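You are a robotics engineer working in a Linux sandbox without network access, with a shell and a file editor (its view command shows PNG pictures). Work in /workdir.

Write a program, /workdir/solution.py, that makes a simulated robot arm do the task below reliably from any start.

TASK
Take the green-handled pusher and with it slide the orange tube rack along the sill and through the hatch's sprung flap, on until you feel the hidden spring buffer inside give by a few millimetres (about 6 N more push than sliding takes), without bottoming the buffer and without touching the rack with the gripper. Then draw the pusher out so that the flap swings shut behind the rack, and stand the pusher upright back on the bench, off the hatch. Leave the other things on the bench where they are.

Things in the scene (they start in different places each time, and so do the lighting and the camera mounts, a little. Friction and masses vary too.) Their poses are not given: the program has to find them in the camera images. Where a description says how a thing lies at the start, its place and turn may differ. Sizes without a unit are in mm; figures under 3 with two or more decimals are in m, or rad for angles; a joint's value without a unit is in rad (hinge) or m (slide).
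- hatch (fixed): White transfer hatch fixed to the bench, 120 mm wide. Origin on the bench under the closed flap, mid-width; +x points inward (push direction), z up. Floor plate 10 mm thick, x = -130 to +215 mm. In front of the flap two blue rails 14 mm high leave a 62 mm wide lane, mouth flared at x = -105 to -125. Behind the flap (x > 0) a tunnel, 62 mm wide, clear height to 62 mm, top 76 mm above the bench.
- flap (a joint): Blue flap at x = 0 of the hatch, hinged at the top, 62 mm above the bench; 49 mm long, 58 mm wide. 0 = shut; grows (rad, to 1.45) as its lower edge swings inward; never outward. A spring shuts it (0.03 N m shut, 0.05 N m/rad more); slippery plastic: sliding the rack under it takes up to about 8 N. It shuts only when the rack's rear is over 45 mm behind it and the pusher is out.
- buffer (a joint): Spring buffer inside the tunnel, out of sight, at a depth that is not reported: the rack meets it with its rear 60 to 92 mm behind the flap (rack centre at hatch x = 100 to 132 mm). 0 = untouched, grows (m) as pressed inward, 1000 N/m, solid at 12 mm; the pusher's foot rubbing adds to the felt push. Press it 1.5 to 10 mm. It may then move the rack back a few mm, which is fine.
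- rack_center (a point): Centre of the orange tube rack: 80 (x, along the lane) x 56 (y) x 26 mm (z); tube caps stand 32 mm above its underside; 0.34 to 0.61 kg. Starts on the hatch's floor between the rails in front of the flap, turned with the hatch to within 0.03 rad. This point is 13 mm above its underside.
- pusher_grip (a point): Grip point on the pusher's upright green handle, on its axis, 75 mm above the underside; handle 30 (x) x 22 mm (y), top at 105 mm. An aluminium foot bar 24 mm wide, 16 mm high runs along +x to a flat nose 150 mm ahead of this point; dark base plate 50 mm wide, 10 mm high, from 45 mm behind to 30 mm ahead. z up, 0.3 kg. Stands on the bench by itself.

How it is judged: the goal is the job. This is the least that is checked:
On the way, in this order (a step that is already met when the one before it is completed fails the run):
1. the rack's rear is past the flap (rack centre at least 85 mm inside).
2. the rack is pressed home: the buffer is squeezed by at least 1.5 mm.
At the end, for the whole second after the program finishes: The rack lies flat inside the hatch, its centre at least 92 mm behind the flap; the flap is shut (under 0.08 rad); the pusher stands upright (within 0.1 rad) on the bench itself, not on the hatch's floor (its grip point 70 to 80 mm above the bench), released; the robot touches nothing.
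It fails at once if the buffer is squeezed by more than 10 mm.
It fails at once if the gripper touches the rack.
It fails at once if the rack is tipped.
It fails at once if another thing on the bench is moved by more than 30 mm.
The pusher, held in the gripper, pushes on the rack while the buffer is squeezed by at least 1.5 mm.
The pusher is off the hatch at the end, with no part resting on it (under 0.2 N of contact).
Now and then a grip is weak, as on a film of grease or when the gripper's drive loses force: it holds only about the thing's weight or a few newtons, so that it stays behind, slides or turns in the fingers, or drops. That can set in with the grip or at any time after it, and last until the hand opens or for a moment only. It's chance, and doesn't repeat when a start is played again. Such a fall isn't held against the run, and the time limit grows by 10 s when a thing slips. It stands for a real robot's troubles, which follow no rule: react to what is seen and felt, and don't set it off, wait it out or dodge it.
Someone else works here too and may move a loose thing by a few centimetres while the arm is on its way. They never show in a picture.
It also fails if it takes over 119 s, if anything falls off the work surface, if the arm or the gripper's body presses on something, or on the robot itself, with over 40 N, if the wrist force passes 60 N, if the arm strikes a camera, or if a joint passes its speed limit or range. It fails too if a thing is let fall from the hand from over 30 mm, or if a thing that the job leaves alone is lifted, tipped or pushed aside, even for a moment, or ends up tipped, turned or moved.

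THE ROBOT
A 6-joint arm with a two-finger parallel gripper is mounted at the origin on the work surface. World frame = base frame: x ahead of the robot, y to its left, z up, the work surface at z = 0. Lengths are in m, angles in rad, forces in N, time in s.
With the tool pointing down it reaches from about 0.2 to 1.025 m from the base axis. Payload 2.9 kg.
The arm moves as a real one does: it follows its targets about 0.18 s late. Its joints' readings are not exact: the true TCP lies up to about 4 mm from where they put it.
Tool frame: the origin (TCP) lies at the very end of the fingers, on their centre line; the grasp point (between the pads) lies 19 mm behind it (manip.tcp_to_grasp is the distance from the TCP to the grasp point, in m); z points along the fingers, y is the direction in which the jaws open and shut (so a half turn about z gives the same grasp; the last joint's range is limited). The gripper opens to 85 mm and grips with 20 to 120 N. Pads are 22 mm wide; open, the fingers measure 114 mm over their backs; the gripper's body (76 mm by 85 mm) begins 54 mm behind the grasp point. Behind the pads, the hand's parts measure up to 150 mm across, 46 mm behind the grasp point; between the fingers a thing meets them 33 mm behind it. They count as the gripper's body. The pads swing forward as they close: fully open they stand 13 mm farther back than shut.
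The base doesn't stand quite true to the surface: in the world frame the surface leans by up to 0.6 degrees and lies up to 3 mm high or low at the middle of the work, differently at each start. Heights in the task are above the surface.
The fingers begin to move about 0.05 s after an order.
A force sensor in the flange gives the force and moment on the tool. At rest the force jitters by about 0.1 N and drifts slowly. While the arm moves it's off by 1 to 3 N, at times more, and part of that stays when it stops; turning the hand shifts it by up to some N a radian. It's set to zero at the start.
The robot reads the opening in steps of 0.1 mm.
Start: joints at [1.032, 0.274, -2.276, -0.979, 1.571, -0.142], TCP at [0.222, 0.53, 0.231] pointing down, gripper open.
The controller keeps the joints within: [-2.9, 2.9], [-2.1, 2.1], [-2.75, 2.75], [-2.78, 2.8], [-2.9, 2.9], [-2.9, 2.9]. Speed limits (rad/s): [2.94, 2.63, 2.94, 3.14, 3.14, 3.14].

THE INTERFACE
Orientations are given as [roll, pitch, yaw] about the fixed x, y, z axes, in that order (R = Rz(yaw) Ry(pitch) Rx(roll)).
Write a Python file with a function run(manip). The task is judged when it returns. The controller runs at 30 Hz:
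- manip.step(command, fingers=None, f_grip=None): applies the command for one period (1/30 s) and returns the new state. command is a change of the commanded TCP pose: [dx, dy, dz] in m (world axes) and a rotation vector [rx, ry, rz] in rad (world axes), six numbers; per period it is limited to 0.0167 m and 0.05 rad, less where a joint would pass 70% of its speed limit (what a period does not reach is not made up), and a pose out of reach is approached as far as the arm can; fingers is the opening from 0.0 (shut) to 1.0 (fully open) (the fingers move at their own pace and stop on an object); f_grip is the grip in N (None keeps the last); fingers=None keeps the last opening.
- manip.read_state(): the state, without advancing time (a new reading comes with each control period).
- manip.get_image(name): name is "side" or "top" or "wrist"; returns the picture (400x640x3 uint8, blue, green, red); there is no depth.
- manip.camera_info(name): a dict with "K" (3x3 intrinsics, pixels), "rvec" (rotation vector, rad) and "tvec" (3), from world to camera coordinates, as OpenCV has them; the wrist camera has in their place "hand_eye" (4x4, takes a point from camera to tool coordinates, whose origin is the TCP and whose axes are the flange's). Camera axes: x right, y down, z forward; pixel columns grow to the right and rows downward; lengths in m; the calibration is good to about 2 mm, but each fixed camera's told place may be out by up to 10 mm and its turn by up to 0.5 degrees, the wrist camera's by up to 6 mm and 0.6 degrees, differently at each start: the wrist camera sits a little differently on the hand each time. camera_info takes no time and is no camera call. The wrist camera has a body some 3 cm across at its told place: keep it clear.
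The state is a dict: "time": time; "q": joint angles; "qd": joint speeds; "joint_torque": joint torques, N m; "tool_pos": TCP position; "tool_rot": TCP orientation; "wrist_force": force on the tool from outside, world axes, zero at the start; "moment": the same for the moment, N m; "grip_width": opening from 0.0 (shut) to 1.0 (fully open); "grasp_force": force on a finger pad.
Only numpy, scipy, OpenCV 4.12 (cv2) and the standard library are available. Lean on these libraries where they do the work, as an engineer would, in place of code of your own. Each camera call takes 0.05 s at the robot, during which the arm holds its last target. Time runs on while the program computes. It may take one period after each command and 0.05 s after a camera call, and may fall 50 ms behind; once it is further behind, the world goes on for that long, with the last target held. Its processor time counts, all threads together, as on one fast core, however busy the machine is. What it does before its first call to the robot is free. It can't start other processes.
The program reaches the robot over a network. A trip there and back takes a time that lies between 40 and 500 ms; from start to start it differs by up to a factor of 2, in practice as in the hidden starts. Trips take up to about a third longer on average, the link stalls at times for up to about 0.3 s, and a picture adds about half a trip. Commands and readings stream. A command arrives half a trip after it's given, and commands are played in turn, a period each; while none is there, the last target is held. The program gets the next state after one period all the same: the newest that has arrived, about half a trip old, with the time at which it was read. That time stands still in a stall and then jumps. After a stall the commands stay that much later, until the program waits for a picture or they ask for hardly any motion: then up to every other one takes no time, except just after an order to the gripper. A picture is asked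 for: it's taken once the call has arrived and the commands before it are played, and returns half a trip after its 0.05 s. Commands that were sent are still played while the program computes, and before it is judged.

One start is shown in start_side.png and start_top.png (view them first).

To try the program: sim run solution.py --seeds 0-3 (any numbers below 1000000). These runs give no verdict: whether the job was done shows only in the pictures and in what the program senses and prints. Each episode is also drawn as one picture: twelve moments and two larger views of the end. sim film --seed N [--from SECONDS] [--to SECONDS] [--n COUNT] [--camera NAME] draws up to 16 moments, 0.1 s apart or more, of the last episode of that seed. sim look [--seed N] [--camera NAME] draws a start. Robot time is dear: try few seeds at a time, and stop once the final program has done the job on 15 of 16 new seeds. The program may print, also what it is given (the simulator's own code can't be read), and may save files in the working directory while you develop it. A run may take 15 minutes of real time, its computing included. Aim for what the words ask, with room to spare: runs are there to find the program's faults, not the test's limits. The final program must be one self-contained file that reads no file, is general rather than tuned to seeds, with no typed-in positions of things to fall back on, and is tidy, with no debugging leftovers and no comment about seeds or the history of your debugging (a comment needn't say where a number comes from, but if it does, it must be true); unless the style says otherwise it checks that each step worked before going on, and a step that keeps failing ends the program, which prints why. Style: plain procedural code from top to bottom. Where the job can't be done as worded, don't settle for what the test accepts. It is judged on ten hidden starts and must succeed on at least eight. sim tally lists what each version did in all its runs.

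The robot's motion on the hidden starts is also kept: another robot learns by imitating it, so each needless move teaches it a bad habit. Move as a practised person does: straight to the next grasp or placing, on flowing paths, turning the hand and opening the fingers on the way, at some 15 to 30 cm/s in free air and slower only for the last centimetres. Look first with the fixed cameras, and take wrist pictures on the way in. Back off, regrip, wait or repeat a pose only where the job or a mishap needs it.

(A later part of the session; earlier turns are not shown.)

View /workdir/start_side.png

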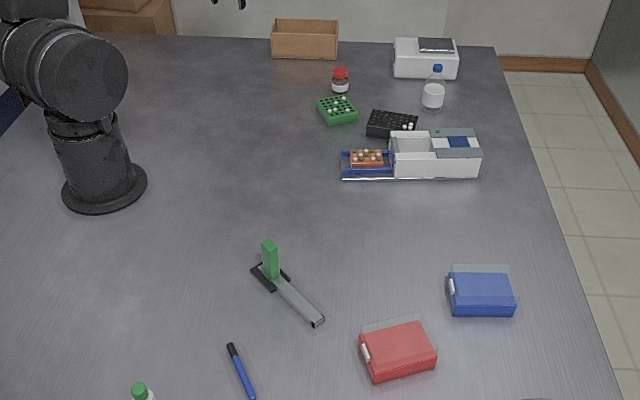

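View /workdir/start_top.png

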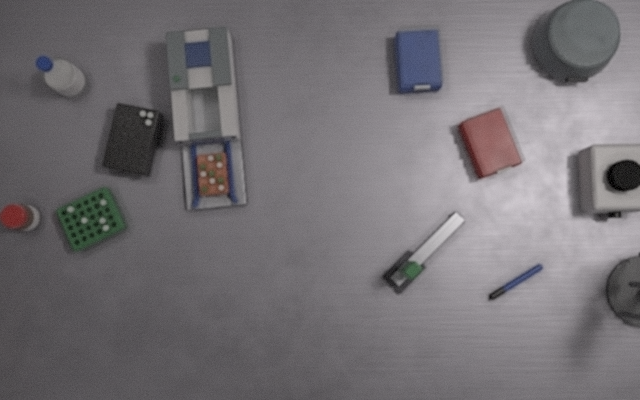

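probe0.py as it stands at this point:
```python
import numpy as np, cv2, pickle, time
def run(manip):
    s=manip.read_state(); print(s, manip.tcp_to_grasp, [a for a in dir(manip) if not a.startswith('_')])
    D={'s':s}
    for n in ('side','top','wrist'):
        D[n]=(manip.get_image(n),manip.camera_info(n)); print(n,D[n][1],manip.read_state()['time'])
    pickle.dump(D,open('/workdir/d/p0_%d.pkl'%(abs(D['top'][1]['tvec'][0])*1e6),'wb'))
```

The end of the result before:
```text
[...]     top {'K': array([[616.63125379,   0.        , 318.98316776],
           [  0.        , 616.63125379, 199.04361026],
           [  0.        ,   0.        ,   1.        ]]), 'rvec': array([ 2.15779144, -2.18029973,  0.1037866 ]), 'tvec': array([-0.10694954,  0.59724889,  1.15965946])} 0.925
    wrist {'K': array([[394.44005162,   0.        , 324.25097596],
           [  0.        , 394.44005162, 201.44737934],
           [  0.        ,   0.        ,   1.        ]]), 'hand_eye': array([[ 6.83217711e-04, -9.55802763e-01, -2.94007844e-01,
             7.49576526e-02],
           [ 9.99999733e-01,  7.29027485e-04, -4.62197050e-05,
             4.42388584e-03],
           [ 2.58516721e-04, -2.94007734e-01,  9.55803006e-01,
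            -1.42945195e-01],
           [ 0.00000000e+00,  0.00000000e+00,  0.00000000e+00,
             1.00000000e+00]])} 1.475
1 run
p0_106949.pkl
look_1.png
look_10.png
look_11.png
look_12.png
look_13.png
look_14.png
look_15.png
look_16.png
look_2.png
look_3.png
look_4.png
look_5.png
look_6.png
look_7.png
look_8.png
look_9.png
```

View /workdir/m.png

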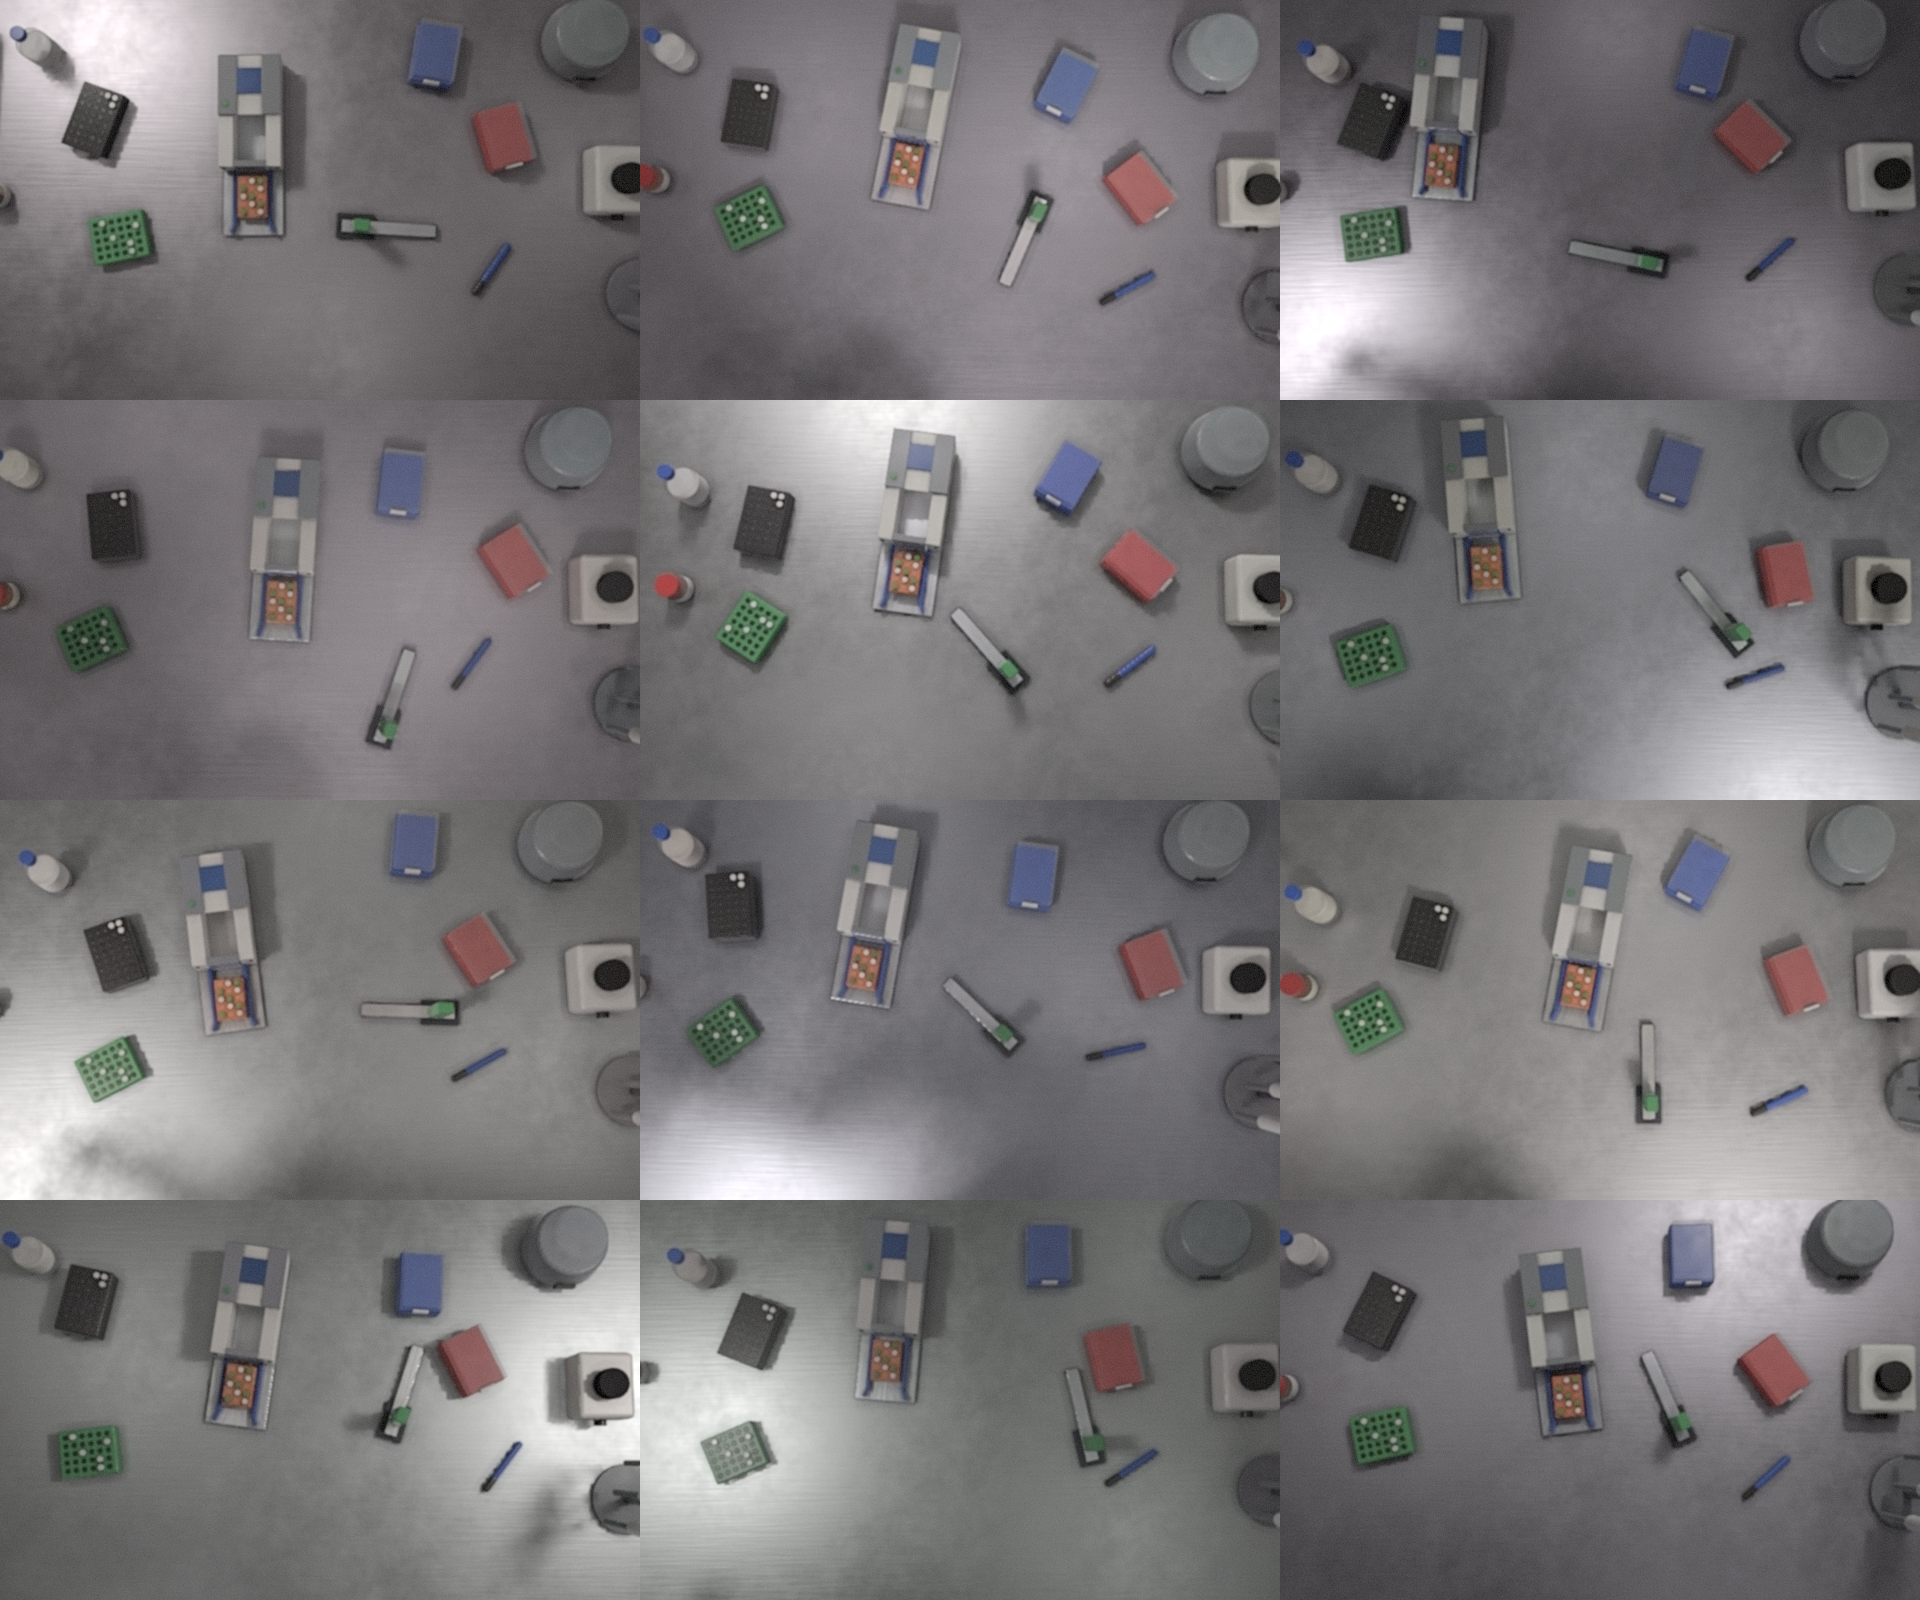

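```bash
cd /workdir; cat > t0.py <<'E'
import pickle,cv2,numpy as np
D=pickle.load(open('d/p0_106949.pkl','rb'))
for n in ('top','side'):
    im,c=D[n]; R=cv2.Rodrigues(c['rvec'])[0]; C=-R.T@c['tvec']; print(n,C)
    hsv=cv2.cvtColor(cv2.GaussianBlur(im,(3,3),0),cv2.COLOR_BGR2HSV)
    for nm,lo,hi,z in(('g',(45,70,30),(85,255,255),.085),('o',(3,90,50),(18,255,255),.036)):
        k,l,st,ce=cv2.connectedComponentsWithStats(cv2.inRange(hsv,lo,hi))
        for i in range(1,k):
            if st[i,4]>60:
                d=R.T@np.linalg.solve(c['K'],[*ce[i],1]); print(nm,st[i],(C+d*(z-C[2])/d[2]).round(3))
cv2.imwrite('m.png',np.vstack([cv2.resize(D[n][0],None,fx=2.5,fy=2.5,interpolation=cv2.INTER_CUBIC) for n in('top','side')]))
E
python3 t0.py
```

View /workdir/m.png

```text
top [ 0.47863312 -0.11648011  1.21255814]
g [ 90 213  46  39 622] [0.537 0.264 0.085]
g [457 249  10  11  66] [ 0.488 -0.371  0.085]
o [239 174  34  44 774] [0.602 0.009 0.036]
side [ 0.58989147 -0.95967819  0.83104312]
g [281 111  44  23 370] [0.521 0.17  0.085]
g [266 292  13  33 295] [ 0.486 -0.4    0.085]
g [119 387  16  13 168] [ 0.282 -0.557  0.085]
o [  50    0   99   32 2311] [-0.253  0.961  0.036]
o [ 249   14   67   40 2415] [0.411 0.798 0.036]
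o [317 175  35  17 295] [ 0.595 -0.004  0.036]
```

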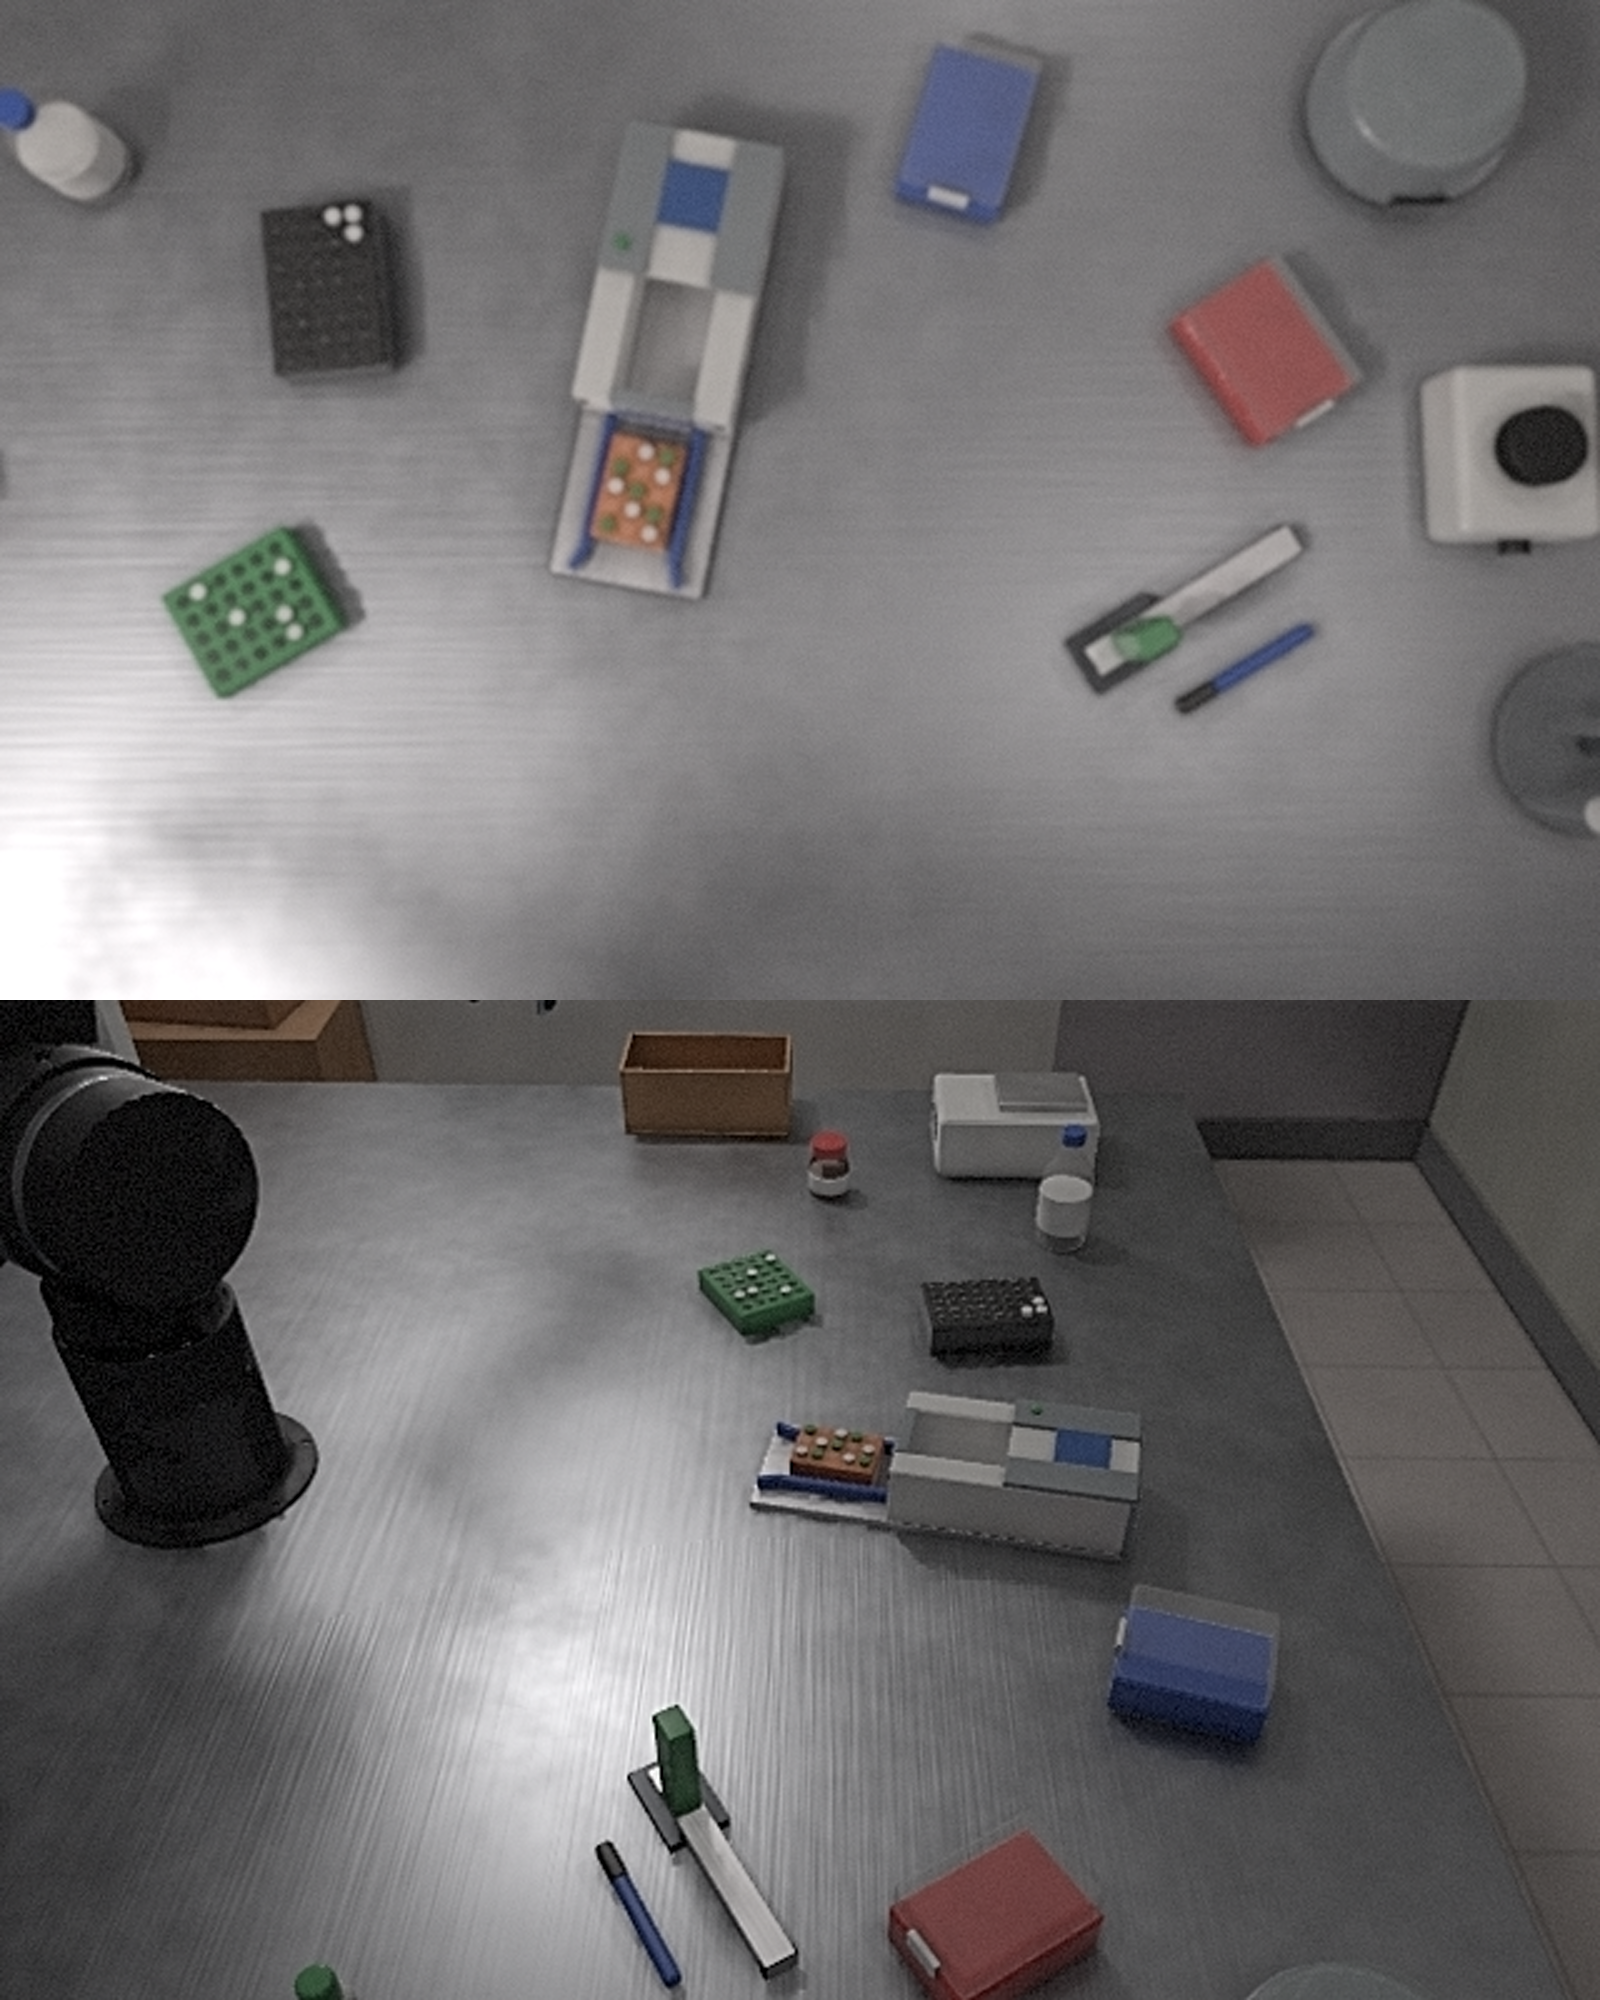

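```bash
cd /workdir; cat > probe1.py <<'E'
import numpy as np, cv2, pickle
from scipy.spatial.transform import Rotation as Ro
def run(m):
    s=m.read_state(); P=[s['tool_pos'].copy(),Ro.from_euler('xyz',s['tool_rot'])]; L=[];V=[]
    def go(p,yaw,T,f=None,w=20):
        R=Ro.from_euler('xyz',[np.pi,0,yaw]); d=np.r_[np.array(p)-P[0],(R*P[1].inv()).as_rotvec()]
        u=np.linspace(0,1,int(T*30)+1); u=u*u*(3-2*u); c=P[0].copy()
        for k in list(np.diff(u))+[0]*w:
            c=c+d[:3]*k; L.append((c,m.step(d*k,f)))
        P[:]=np.array(p),R
    def pic():
        im=m.get_image('wrist'); V.append((im,m.read_state(),m.camera_info('wrist'))); print(L[-1][1]['time'],V[-1][1]['time'],V[-1][1]['tool_pos']-P[0],V[-1][1]['q'])
    go([.62,0,.22],1.41,3);pic()
    go([.60,0.005,.13],1.41,1);pic()
    go([.45,.03,.15],1.41,1.2);pic()
    go([.487,-.378,.20],-1.023+1.571,2.5);pic()
    go([.487,-.378,.125],-1.023+1.571,1);pic()
    go([.487,-.378,.125],-1.023+1.571,.5,30/85);pic()
    pickle.dump((L,V),open('/workdir/d/p1.pkl','wb'))
E
sim run probe1.py --seeds 0; python3 -c "
import cv2,numpy as np,pickle
L,V=pickle.load(open('d/p1.pkl','rb'));a=[cv2.resize(v[0],None,fx=1.5,fy=1.5,interpolation=cv2.INTER_CUBIC) for v in V]
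cv2.imwrite('m.png',np.vstack([np.hstack(a[i:i+2]) for i in (0,2,4)]))
np.set_printoptions(precision=4,suppress=True,linewidth=200)
for c,s in L[:170:4]:print(round(s['time'],3),c,s['tool_pos'],s['wrist_force'].round(2),s['moment'].round(3))
"; python3 -c "import matplotlib"
```

View /workdir/m.png

```text
seed 0: ran (17.78 s)
  peaks (forces smoothed over 0.04 s; joint_speed as a share of its limit): {'wrist_N': 1.0, 'joint_speed': 0.25}
  printed:
    3.5 4.05 [ 6.46047157e-05  4.04638533e-04 -1.95205283e-05] [-0.13169129  0.36980361 -2.1667763  -0.96523058  1.57212918 -1.54173429]
    5.7167 6.2583 [0.00026781 0.00034799 0.00061218] [-0.12781937  0.56714131 -2.27589914 -1.2727092   1.57212493 -1.53783949]
    8.125 8.675 [0.00013427 0.00038396 0.00040881] [-0.11497026  0.40131867 -2.67457696 -1.50518397  1.57212506 -1.52496462]
    11.8417 12.3917 [0.00019534 0.00043236 0.00027948] [-0.79243702  0.40868468 -2.19390206 -1.03188742  1.57212136 -1.34049324]
    14.0583 14.6 [0.00031245 0.00025185 0.00082513] [-0.79250581  0.59421719 -2.23182438 -1.25625983  1.5721156  -1.34046078]
    15.7667 16.3167 [-0.00011625  0.00029222 -0.00016762] [-0.79251235  0.59582911 -2.2318521  -1.2562685   1.57091269 -1.34047826]
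seed 0 drawn, picture: /workdir/pics/film_2_0.png
1 run
0.0 [0.2222 0.5298 0.2308] [0.222  0.53   0.2308] [0. 0. 0.] [-0.    -0.001  0.001]
0.0 [0.2256 0.5253 0.2307] [0.222  0.53   0.2308] [0. 0. 0.] [-0.    -0.001  0.001]
0.133 [0.2332 0.5151 0.2305] [0.222  0.53   0.2308] [-0.17 -0.17  0.13] [-0.029 -0.003  0.009]
0.267 [0.2446 0.5    0.2302] [0.222  0.53   0.2308] [-0.03 -0.12 -0.03] [ 0.006 -0.016  0.011]
0.4 [0.2593 0.4804 0.2298] [0.2224 0.5298 0.2308] [-0.74  0.26  0.37] [ 0.003  0.02  -0.023]
0.533 [0.2769 0.4569 0.2293] [0.2269 0.5247 0.2299] [-0.75  1.41 -1.43] [ 0.061  0.018 -0.019]
0.667 [0.2971 0.43   0.2288] [0.2354 0.5123 0.2297] [-0.79  1.16  0.45] [ 0.029  0.014 -0.017]
0.8 [0.3194 0.4004 0.2282] [0.2479 0.4959 0.2302] [-1.28  0.94 -0.63] [ 0.034  0.025 -0.003]
0.933 [0.3433 0.3685 0.2275] [0.2633 0.4758 0.23  ] [-0.85  0.12 -1.64] [0.004 0.01  0.002]
1.067 [0.3685 0.3349 0.2268] [0.2813 0.4517 0.2295] [-1.01  2.36 -0.01] [0.023 0.016 0.001]
1.2 [0.3946 0.3002 0.2261] [0.3018 0.4244 0.2289] [ 0.53  1.9  -0.68] [ 0.038  0.023 -0.007]
1.333 [0.421  0.265  0.2254] [0.3243 0.3945 0.2283] [-2.59  0.94 -0.58] [0.021 0.042 0.003]
1.467 [0.4475 0.2298 0.2247] [0.3483 0.3624 0.2277] [-0.65  0.4  -0.56] [ 0.004  0.034 -0.006]
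1.6 [0.4735 0.1951 0.224 ] [0.3735 0.3288 0.2271] [-0.92  1.98  0.44] [ 0.021  0.039 -0.003]
1.733 [0.4987 0.1615 0.2233] [0.3995 0.2941 0.2267] [ 0.22  1.66 -0.39] [0.028 0.034 0.004]
1.867 [0.5227 0.1296 0.2226] [0.424  0.2582 0.2271] [-0.1   0.12  0.17] [ 0.011  0.026 -0.005]
2.0 [0.5449 0.1    0.222 ] [0.4482 0.2228 0.2271] [-1.35  0.08  0.2 ] [ 0.02   0.066 -0.001]
2.133 [0.5651 0.0731 0.2215] [0.4754 0.189  0.228 ] [-2.09  0.69  0.8 ] [ 0.005  0.038 -0.003]
2.267 [0.5828 0.0496 0.221 ] [0.5006 0.1559 0.2276] [-1.75  1.26  0.97] [0.028 0.078 0.019]
2.4 [0.5975 0.03   0.2206] [0.5241 0.1245 0.2271] [-1.52  0.16 -1.21] [0.002 0.046 0.005]
2.533 [0.6089 0.0148 0.2203] [0.5459 0.0953 0.2266] [-4.67 -0.06  0.4 ] [ 0.004  0.077 -0.005]
2.667 [0.6165 0.0047 0.2201] [0.5656 0.069  0.2262] [-1.76  0.41 -0.49] [-0.02   0.067  0.003]
2.8 [0.6199 0.0002 0.22  ] [0.5827 0.0462 0.2258] [-0.69  0.21 -1.53] [0.002 0.055 0.009]
2.933 [ 0.62 -0.    0.22] [0.5969 0.0273 0.2251] [-1.62  0.88  0.1 ] [-0.     0.061  0.001]
3.067 [ 0.62 -0.    0.22] [0.6091 0.0133 0.2233] [-1.6   0.77  0.13] [-0.011  0.05   0.   ]
3.2 [ 0.62 -0.    0.22] [0.6165 0.0045 0.2213] [-2.16 -0.42 -0.18] [-0.003  0.058  0.011]
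3.333 [ 0.62 -0.    0.22] [0.6191 0.0011 0.2205] [-1.96  0.18 -0.27] [-0.003  0.073 -0.012]
3.467 [ 0.62 -0.    0.22] [0.6195 0.0007 0.2205] [-2.54  0.59 -0.2 ] [0.02  0.075 0.028]
4.15 [0.6194 0.0001 0.2175] [0.6201 0.0004 0.22  ] [-2.55  0.67  0.03] [0.008 0.071 0.002]
4.283 [0.6172 0.0007 0.2076] [0.6201 0.0004 0.22  ] [-2.26  0.48 -0.28] [0.023 0.091 0.008]
4.417 [0.6139 0.0015 0.1926] [0.6201 0.0004 0.22  ] [-2.16  0.66  0.02] [0.018 0.061 0.005]
4.55 [0.61   0.0025 0.175 ] [0.6201 0.0004 0.2199] [-2.01  0.88  0.09] [0.008 0.073 0.013]
4.683 [0.6061 0.0035 0.1574] [0.6219 0.0001 0.2181] [-2.35 -0.71  1.18] [0.025 0.057 0.002]
4.817 [0.6028 0.0043 0.1424] [0.6199 0.0004 0.2074] [-1.62 -0.1  -0.01] [ 0.016  0.058 -0.003]
4.95 [0.6006 0.0049 0.1325] [0.6147 0.0011 0.1901] [-1.48  0.42  0.14] [0.017 0.075 0.021]
5.083 [0.6   0.005 0.13 ] [0.611  0.0016 0.1726] [-1.87 -0.03 -0.94] [0.024 0.065 0.01 ]
5.217 [0.6   0.005 0.13 ] [0.6069 0.0021 0.1551] [-0.86 -0.92  0.3 ] [0.008 0.066 0.005]
5.35 [0.6   0.005 0.13 ] [0.6033 0.0026 0.1404] [-1.78  0.43  0.71] [ 0.012  0.084 -0.012]
5.483 [0.6   0.005 0.13 ] [0.6008 0.0029 0.1316] [-2.18 -0.26 -0.21] [0.015 0.057 0.032]
5.617 [0.6   0.005 0.13 ] [0.6004 0.003  0.1303] [-2.08  0.26  0.5 ] [-0.016  0.085  0.011]
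6.292 [0.5997 0.0051 0.13  ] [0.6003 0.0053 0.1306] [-1.88 -0.11 -0.23] [0.008 0.05  0.016]
6.425 [0.5921 0.0063 0.1311] [0.6002 0.0054 0.1306] [-1.86  0.1  -0.46] [0.025 0.062 0.006]
6.558 [0.5766 0.0089 0.1331] [0.6002 0.0054 0.1306] [-1.72 -0.04 -0.37] [ 0.006  0.066 -0.005]
Traceback (most recent call last):
  File "<string>", line 1, in <module>
    import matplotlib
ModuleNotFoundError: No module named 'matplotlib'
```

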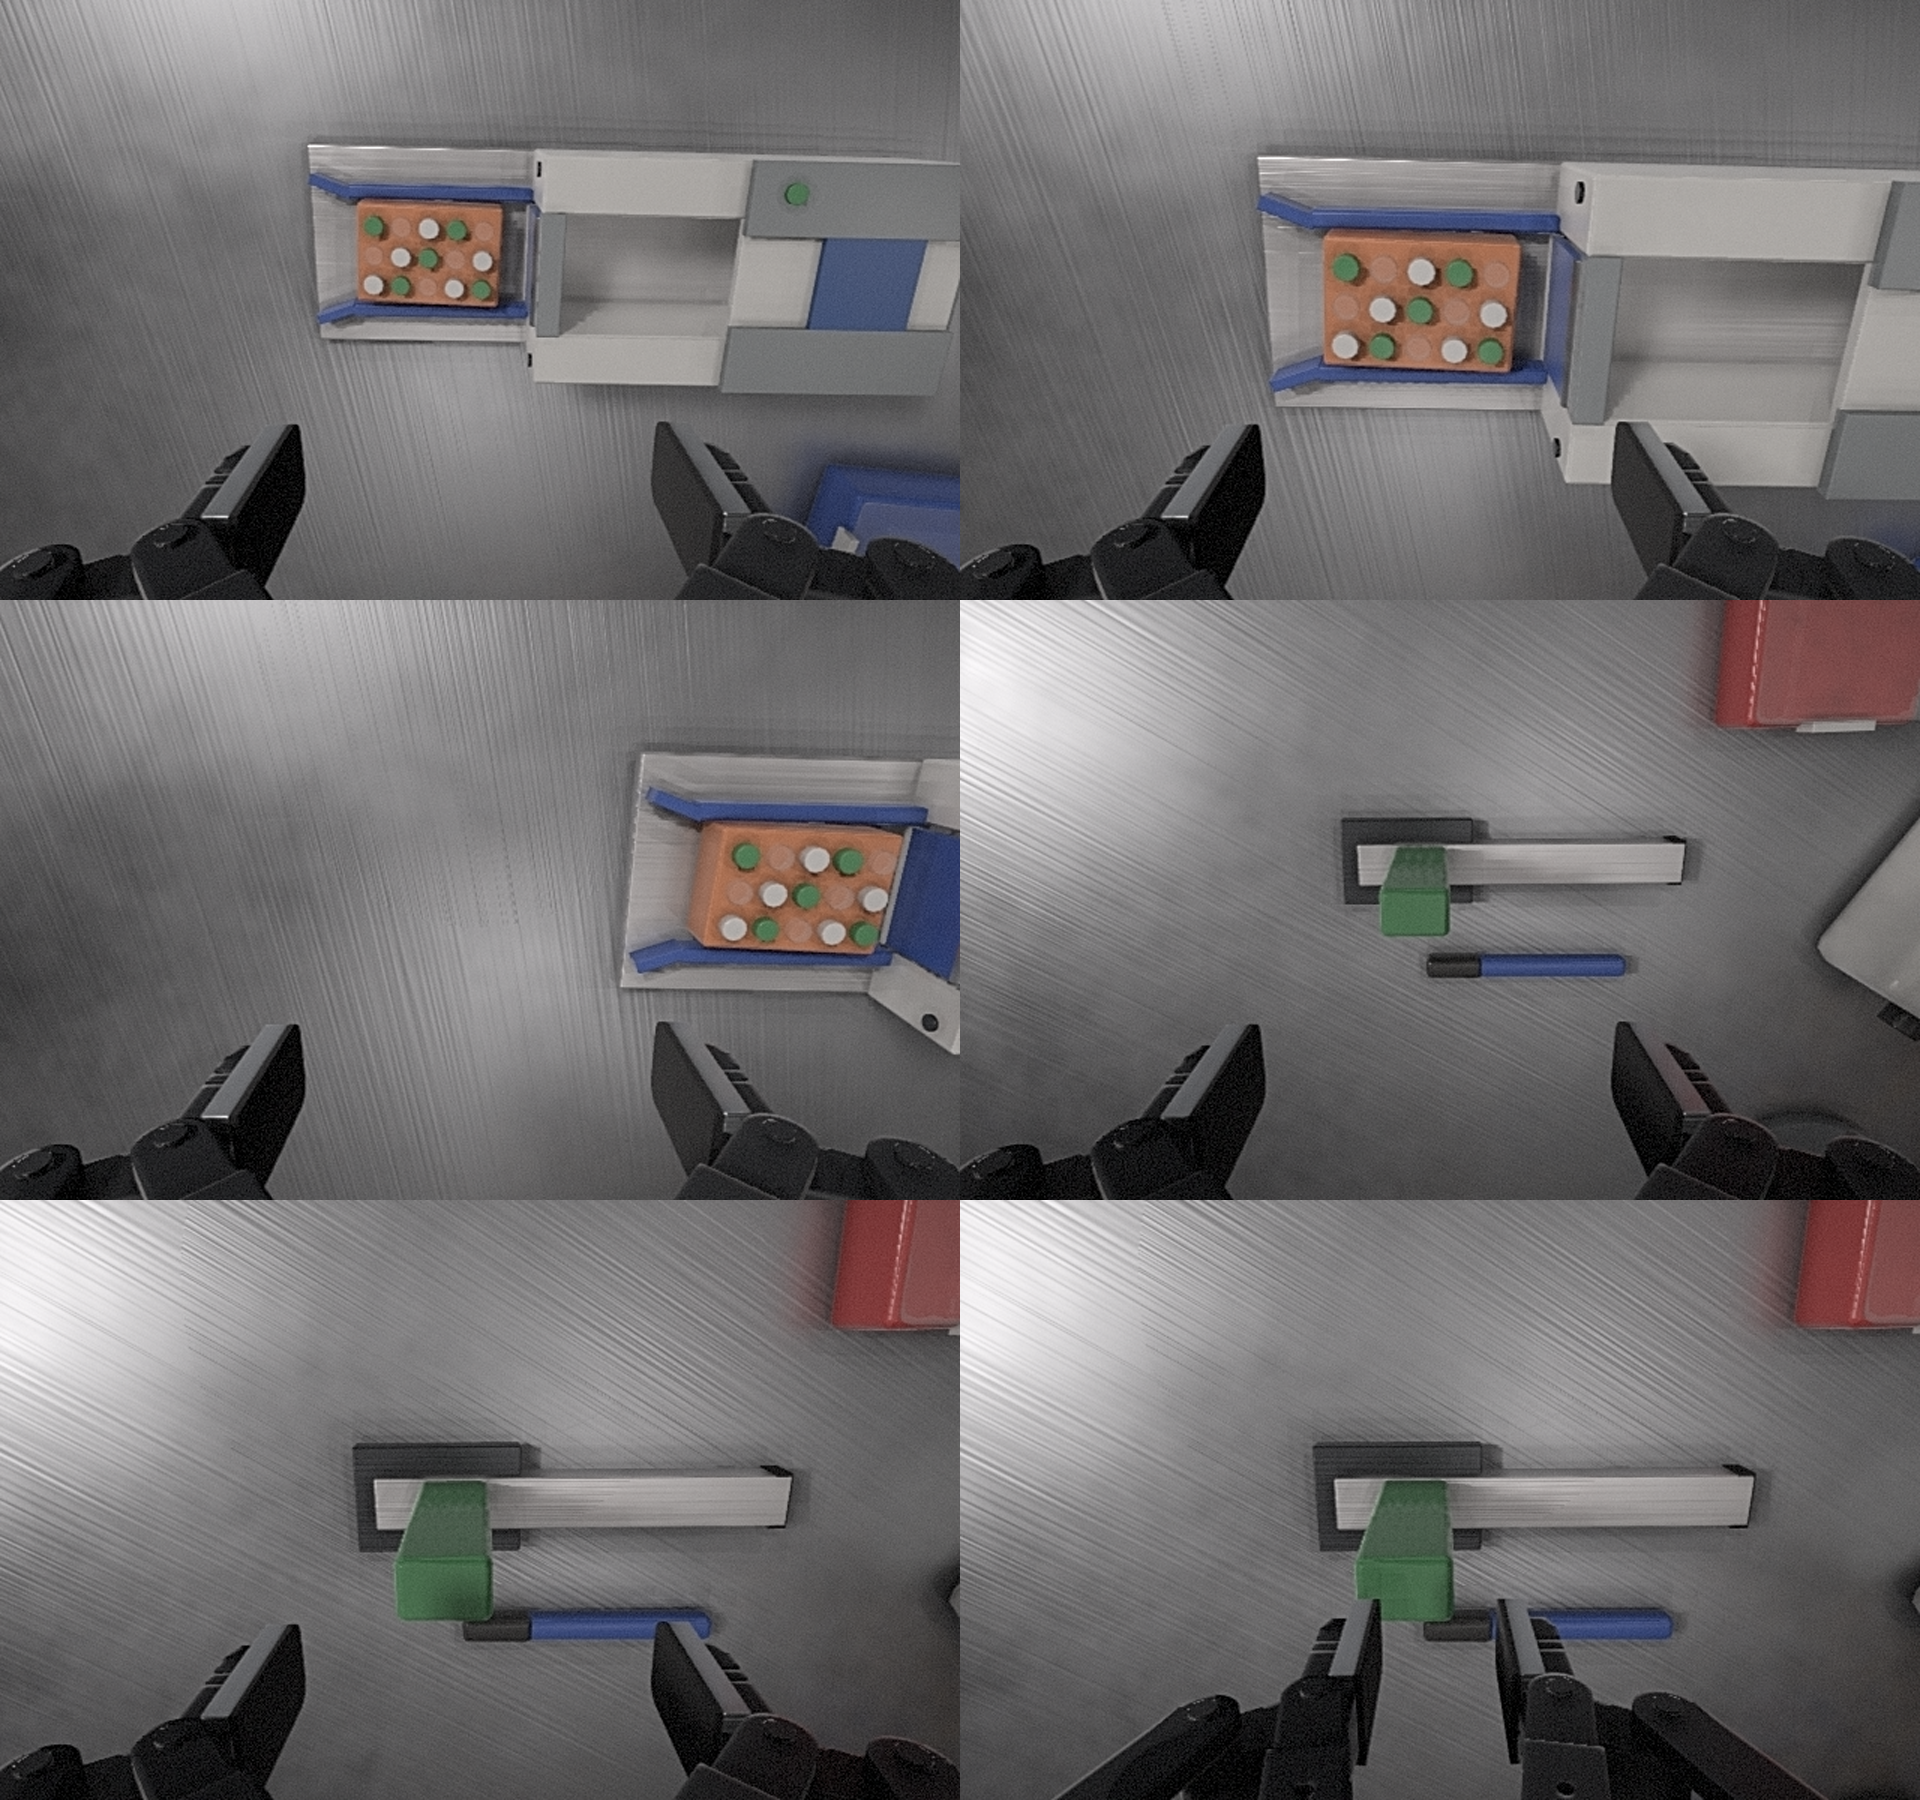

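```bash
cd /workdir; cat > probe0.py <<'E'
import pickle, os
def run(manip):
    D={n:(manip.get_image(n),manip.camera_info(n)) for n in ('side','top')}
    D['he']=manip.camera_info('wrist')
    pickle.dump(D,open('/workdir/d/p0_%d.pkl'%(abs(D['top'][1]['tvec'][0])*1e6),'wb'))
    print('%d'%(abs(D['top'][1]['tvec'][0])*1e6), manip.read_state()['time'], D['he']['hand_eye'][:3,3].round(4), D['he']['K'][0,0])
E
sim run probe0.py --seeds 1-14 | grep -v -e peaks -e printed
cat > t1.py <<'E'
import pickle,cv2,numpy as np
from scipy.spatial.transform import Rotation as Ro
L,V=pickle.load(open('d/p1.pkl','rb'))
def rect(v,o,yaw,z,x0,x1,y0,y1,k=5):
    im,s,c=v;T=np.eye(4);T[:3,:3]=Ro.from_euler('xyz',s['tool_rot']).as_matrix();T[:3,3]=s['tool_pos']
    P=c['K']@np.linalg.inv(T@c['hand_eye'])[:3]
    X,Y=np.meshgrid(np.arange(x0,x1,1/k)/1e3,np.arange(y1,y0,-1/k)/1e3)
    W=np.stack([o[0]+X*np.cos(yaw)-Y*np.sin(yaw),o[1]+X*np.sin(yaw)+Y*np.cos(yaw),0*X+z/1e3,0*X+1],-1)@P.T
    r=cv2.remap(im,(W[...,0]/W[...,2]).astype('f'),(W[...,1]/W[...,2]).astype('f'),cv2.INTER_CUBIC)
    for x in range(x0,x1,10): cv2.line(r,((x-x0)*k,0),((x-x0)*k,8),(0,255,255));cv2.putText(r,str(x),((x-x0)*k-10,20),0,.35,(0,255,255))
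    for y in range(y0,y1,10): cv2.line(r,(0,(y1-y)*k),(8,(y1-y)*k),(0,255,255));cv2.putText(r,str(y),(10,(y1-y)*k+4),0,.35,(0,255,255))
    return r
cv2.imwrite('m.png',np.vstack([rect(V[1],(.657,-.005),-.175,24,-150,220,-70,70),rect(V[0],(.657,-.005),-.175,76,-150,220,-70,70),rect(V[4],(.482,-.37),-1.015,16,-150,220,-40,40)]))
E
python3 t1.py
```

View /workdir/m.png

```text
seed 1: ran (2.06 s)
    81710 0.65 [ 0.075   0.0044 -0.1429] 394.440051620423
seed 2: ran (2.1 s)
    120356 0.6833 [ 0.075   0.0044 -0.1429] 394.440051620423
seed 3: ran (2.43 s)
    102955 0.9667 [ 0.075   0.0044 -0.1429] 394.440051620423
seed 4: ran (2.07 s)
    96841 0.6583 [ 0.075   0.0044 -0.1429] 394.440051620423
seed 5: ran (2.58 s)
    99347 1.0917 [ 0.075   0.0044 -0.1429] 394.440051620423
seed 6: ran (2.17 s)
    125081 0.7417 [ 0.075   0.0044 -0.1429] 394.440051620423
seed 7: ran (2.38 s)
    107235 0.925 [ 0.075   0.0044 -0.1429] 394.440051620423
seed 8: ran (2.53 s)
    136423 1.05 [ 0.075   0.0044 -0.1429] 394.440051620423
seed 9: ran (2.05 s)
    86750 0.6417 [ 0.075   0.0044 -0.1429] 394.440051620423
seed 10: ran (2.27 s)
    128707 0.825 [ 0.075   0.0044 -0.1429] 394.440051620423
seed 11: ran (2.63 s)
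    87603 1.125 [ 0.075   0.0044 -0.1429] 394.440051620423
seed 12: ran (2.48 s)
    108458 1.0 [ 0.075   0.0044 -0.1429] 394.440051620423
seed 13: ran (2.48 s)
    89945 1.0 [ 0.075   0.0044 -0.1429] 394.440051620423
seed 14: ran (2.07 s)
    119982 0.6583 [ 0.075   0.0044 -0.1429] 394.440051620423
14 run
```

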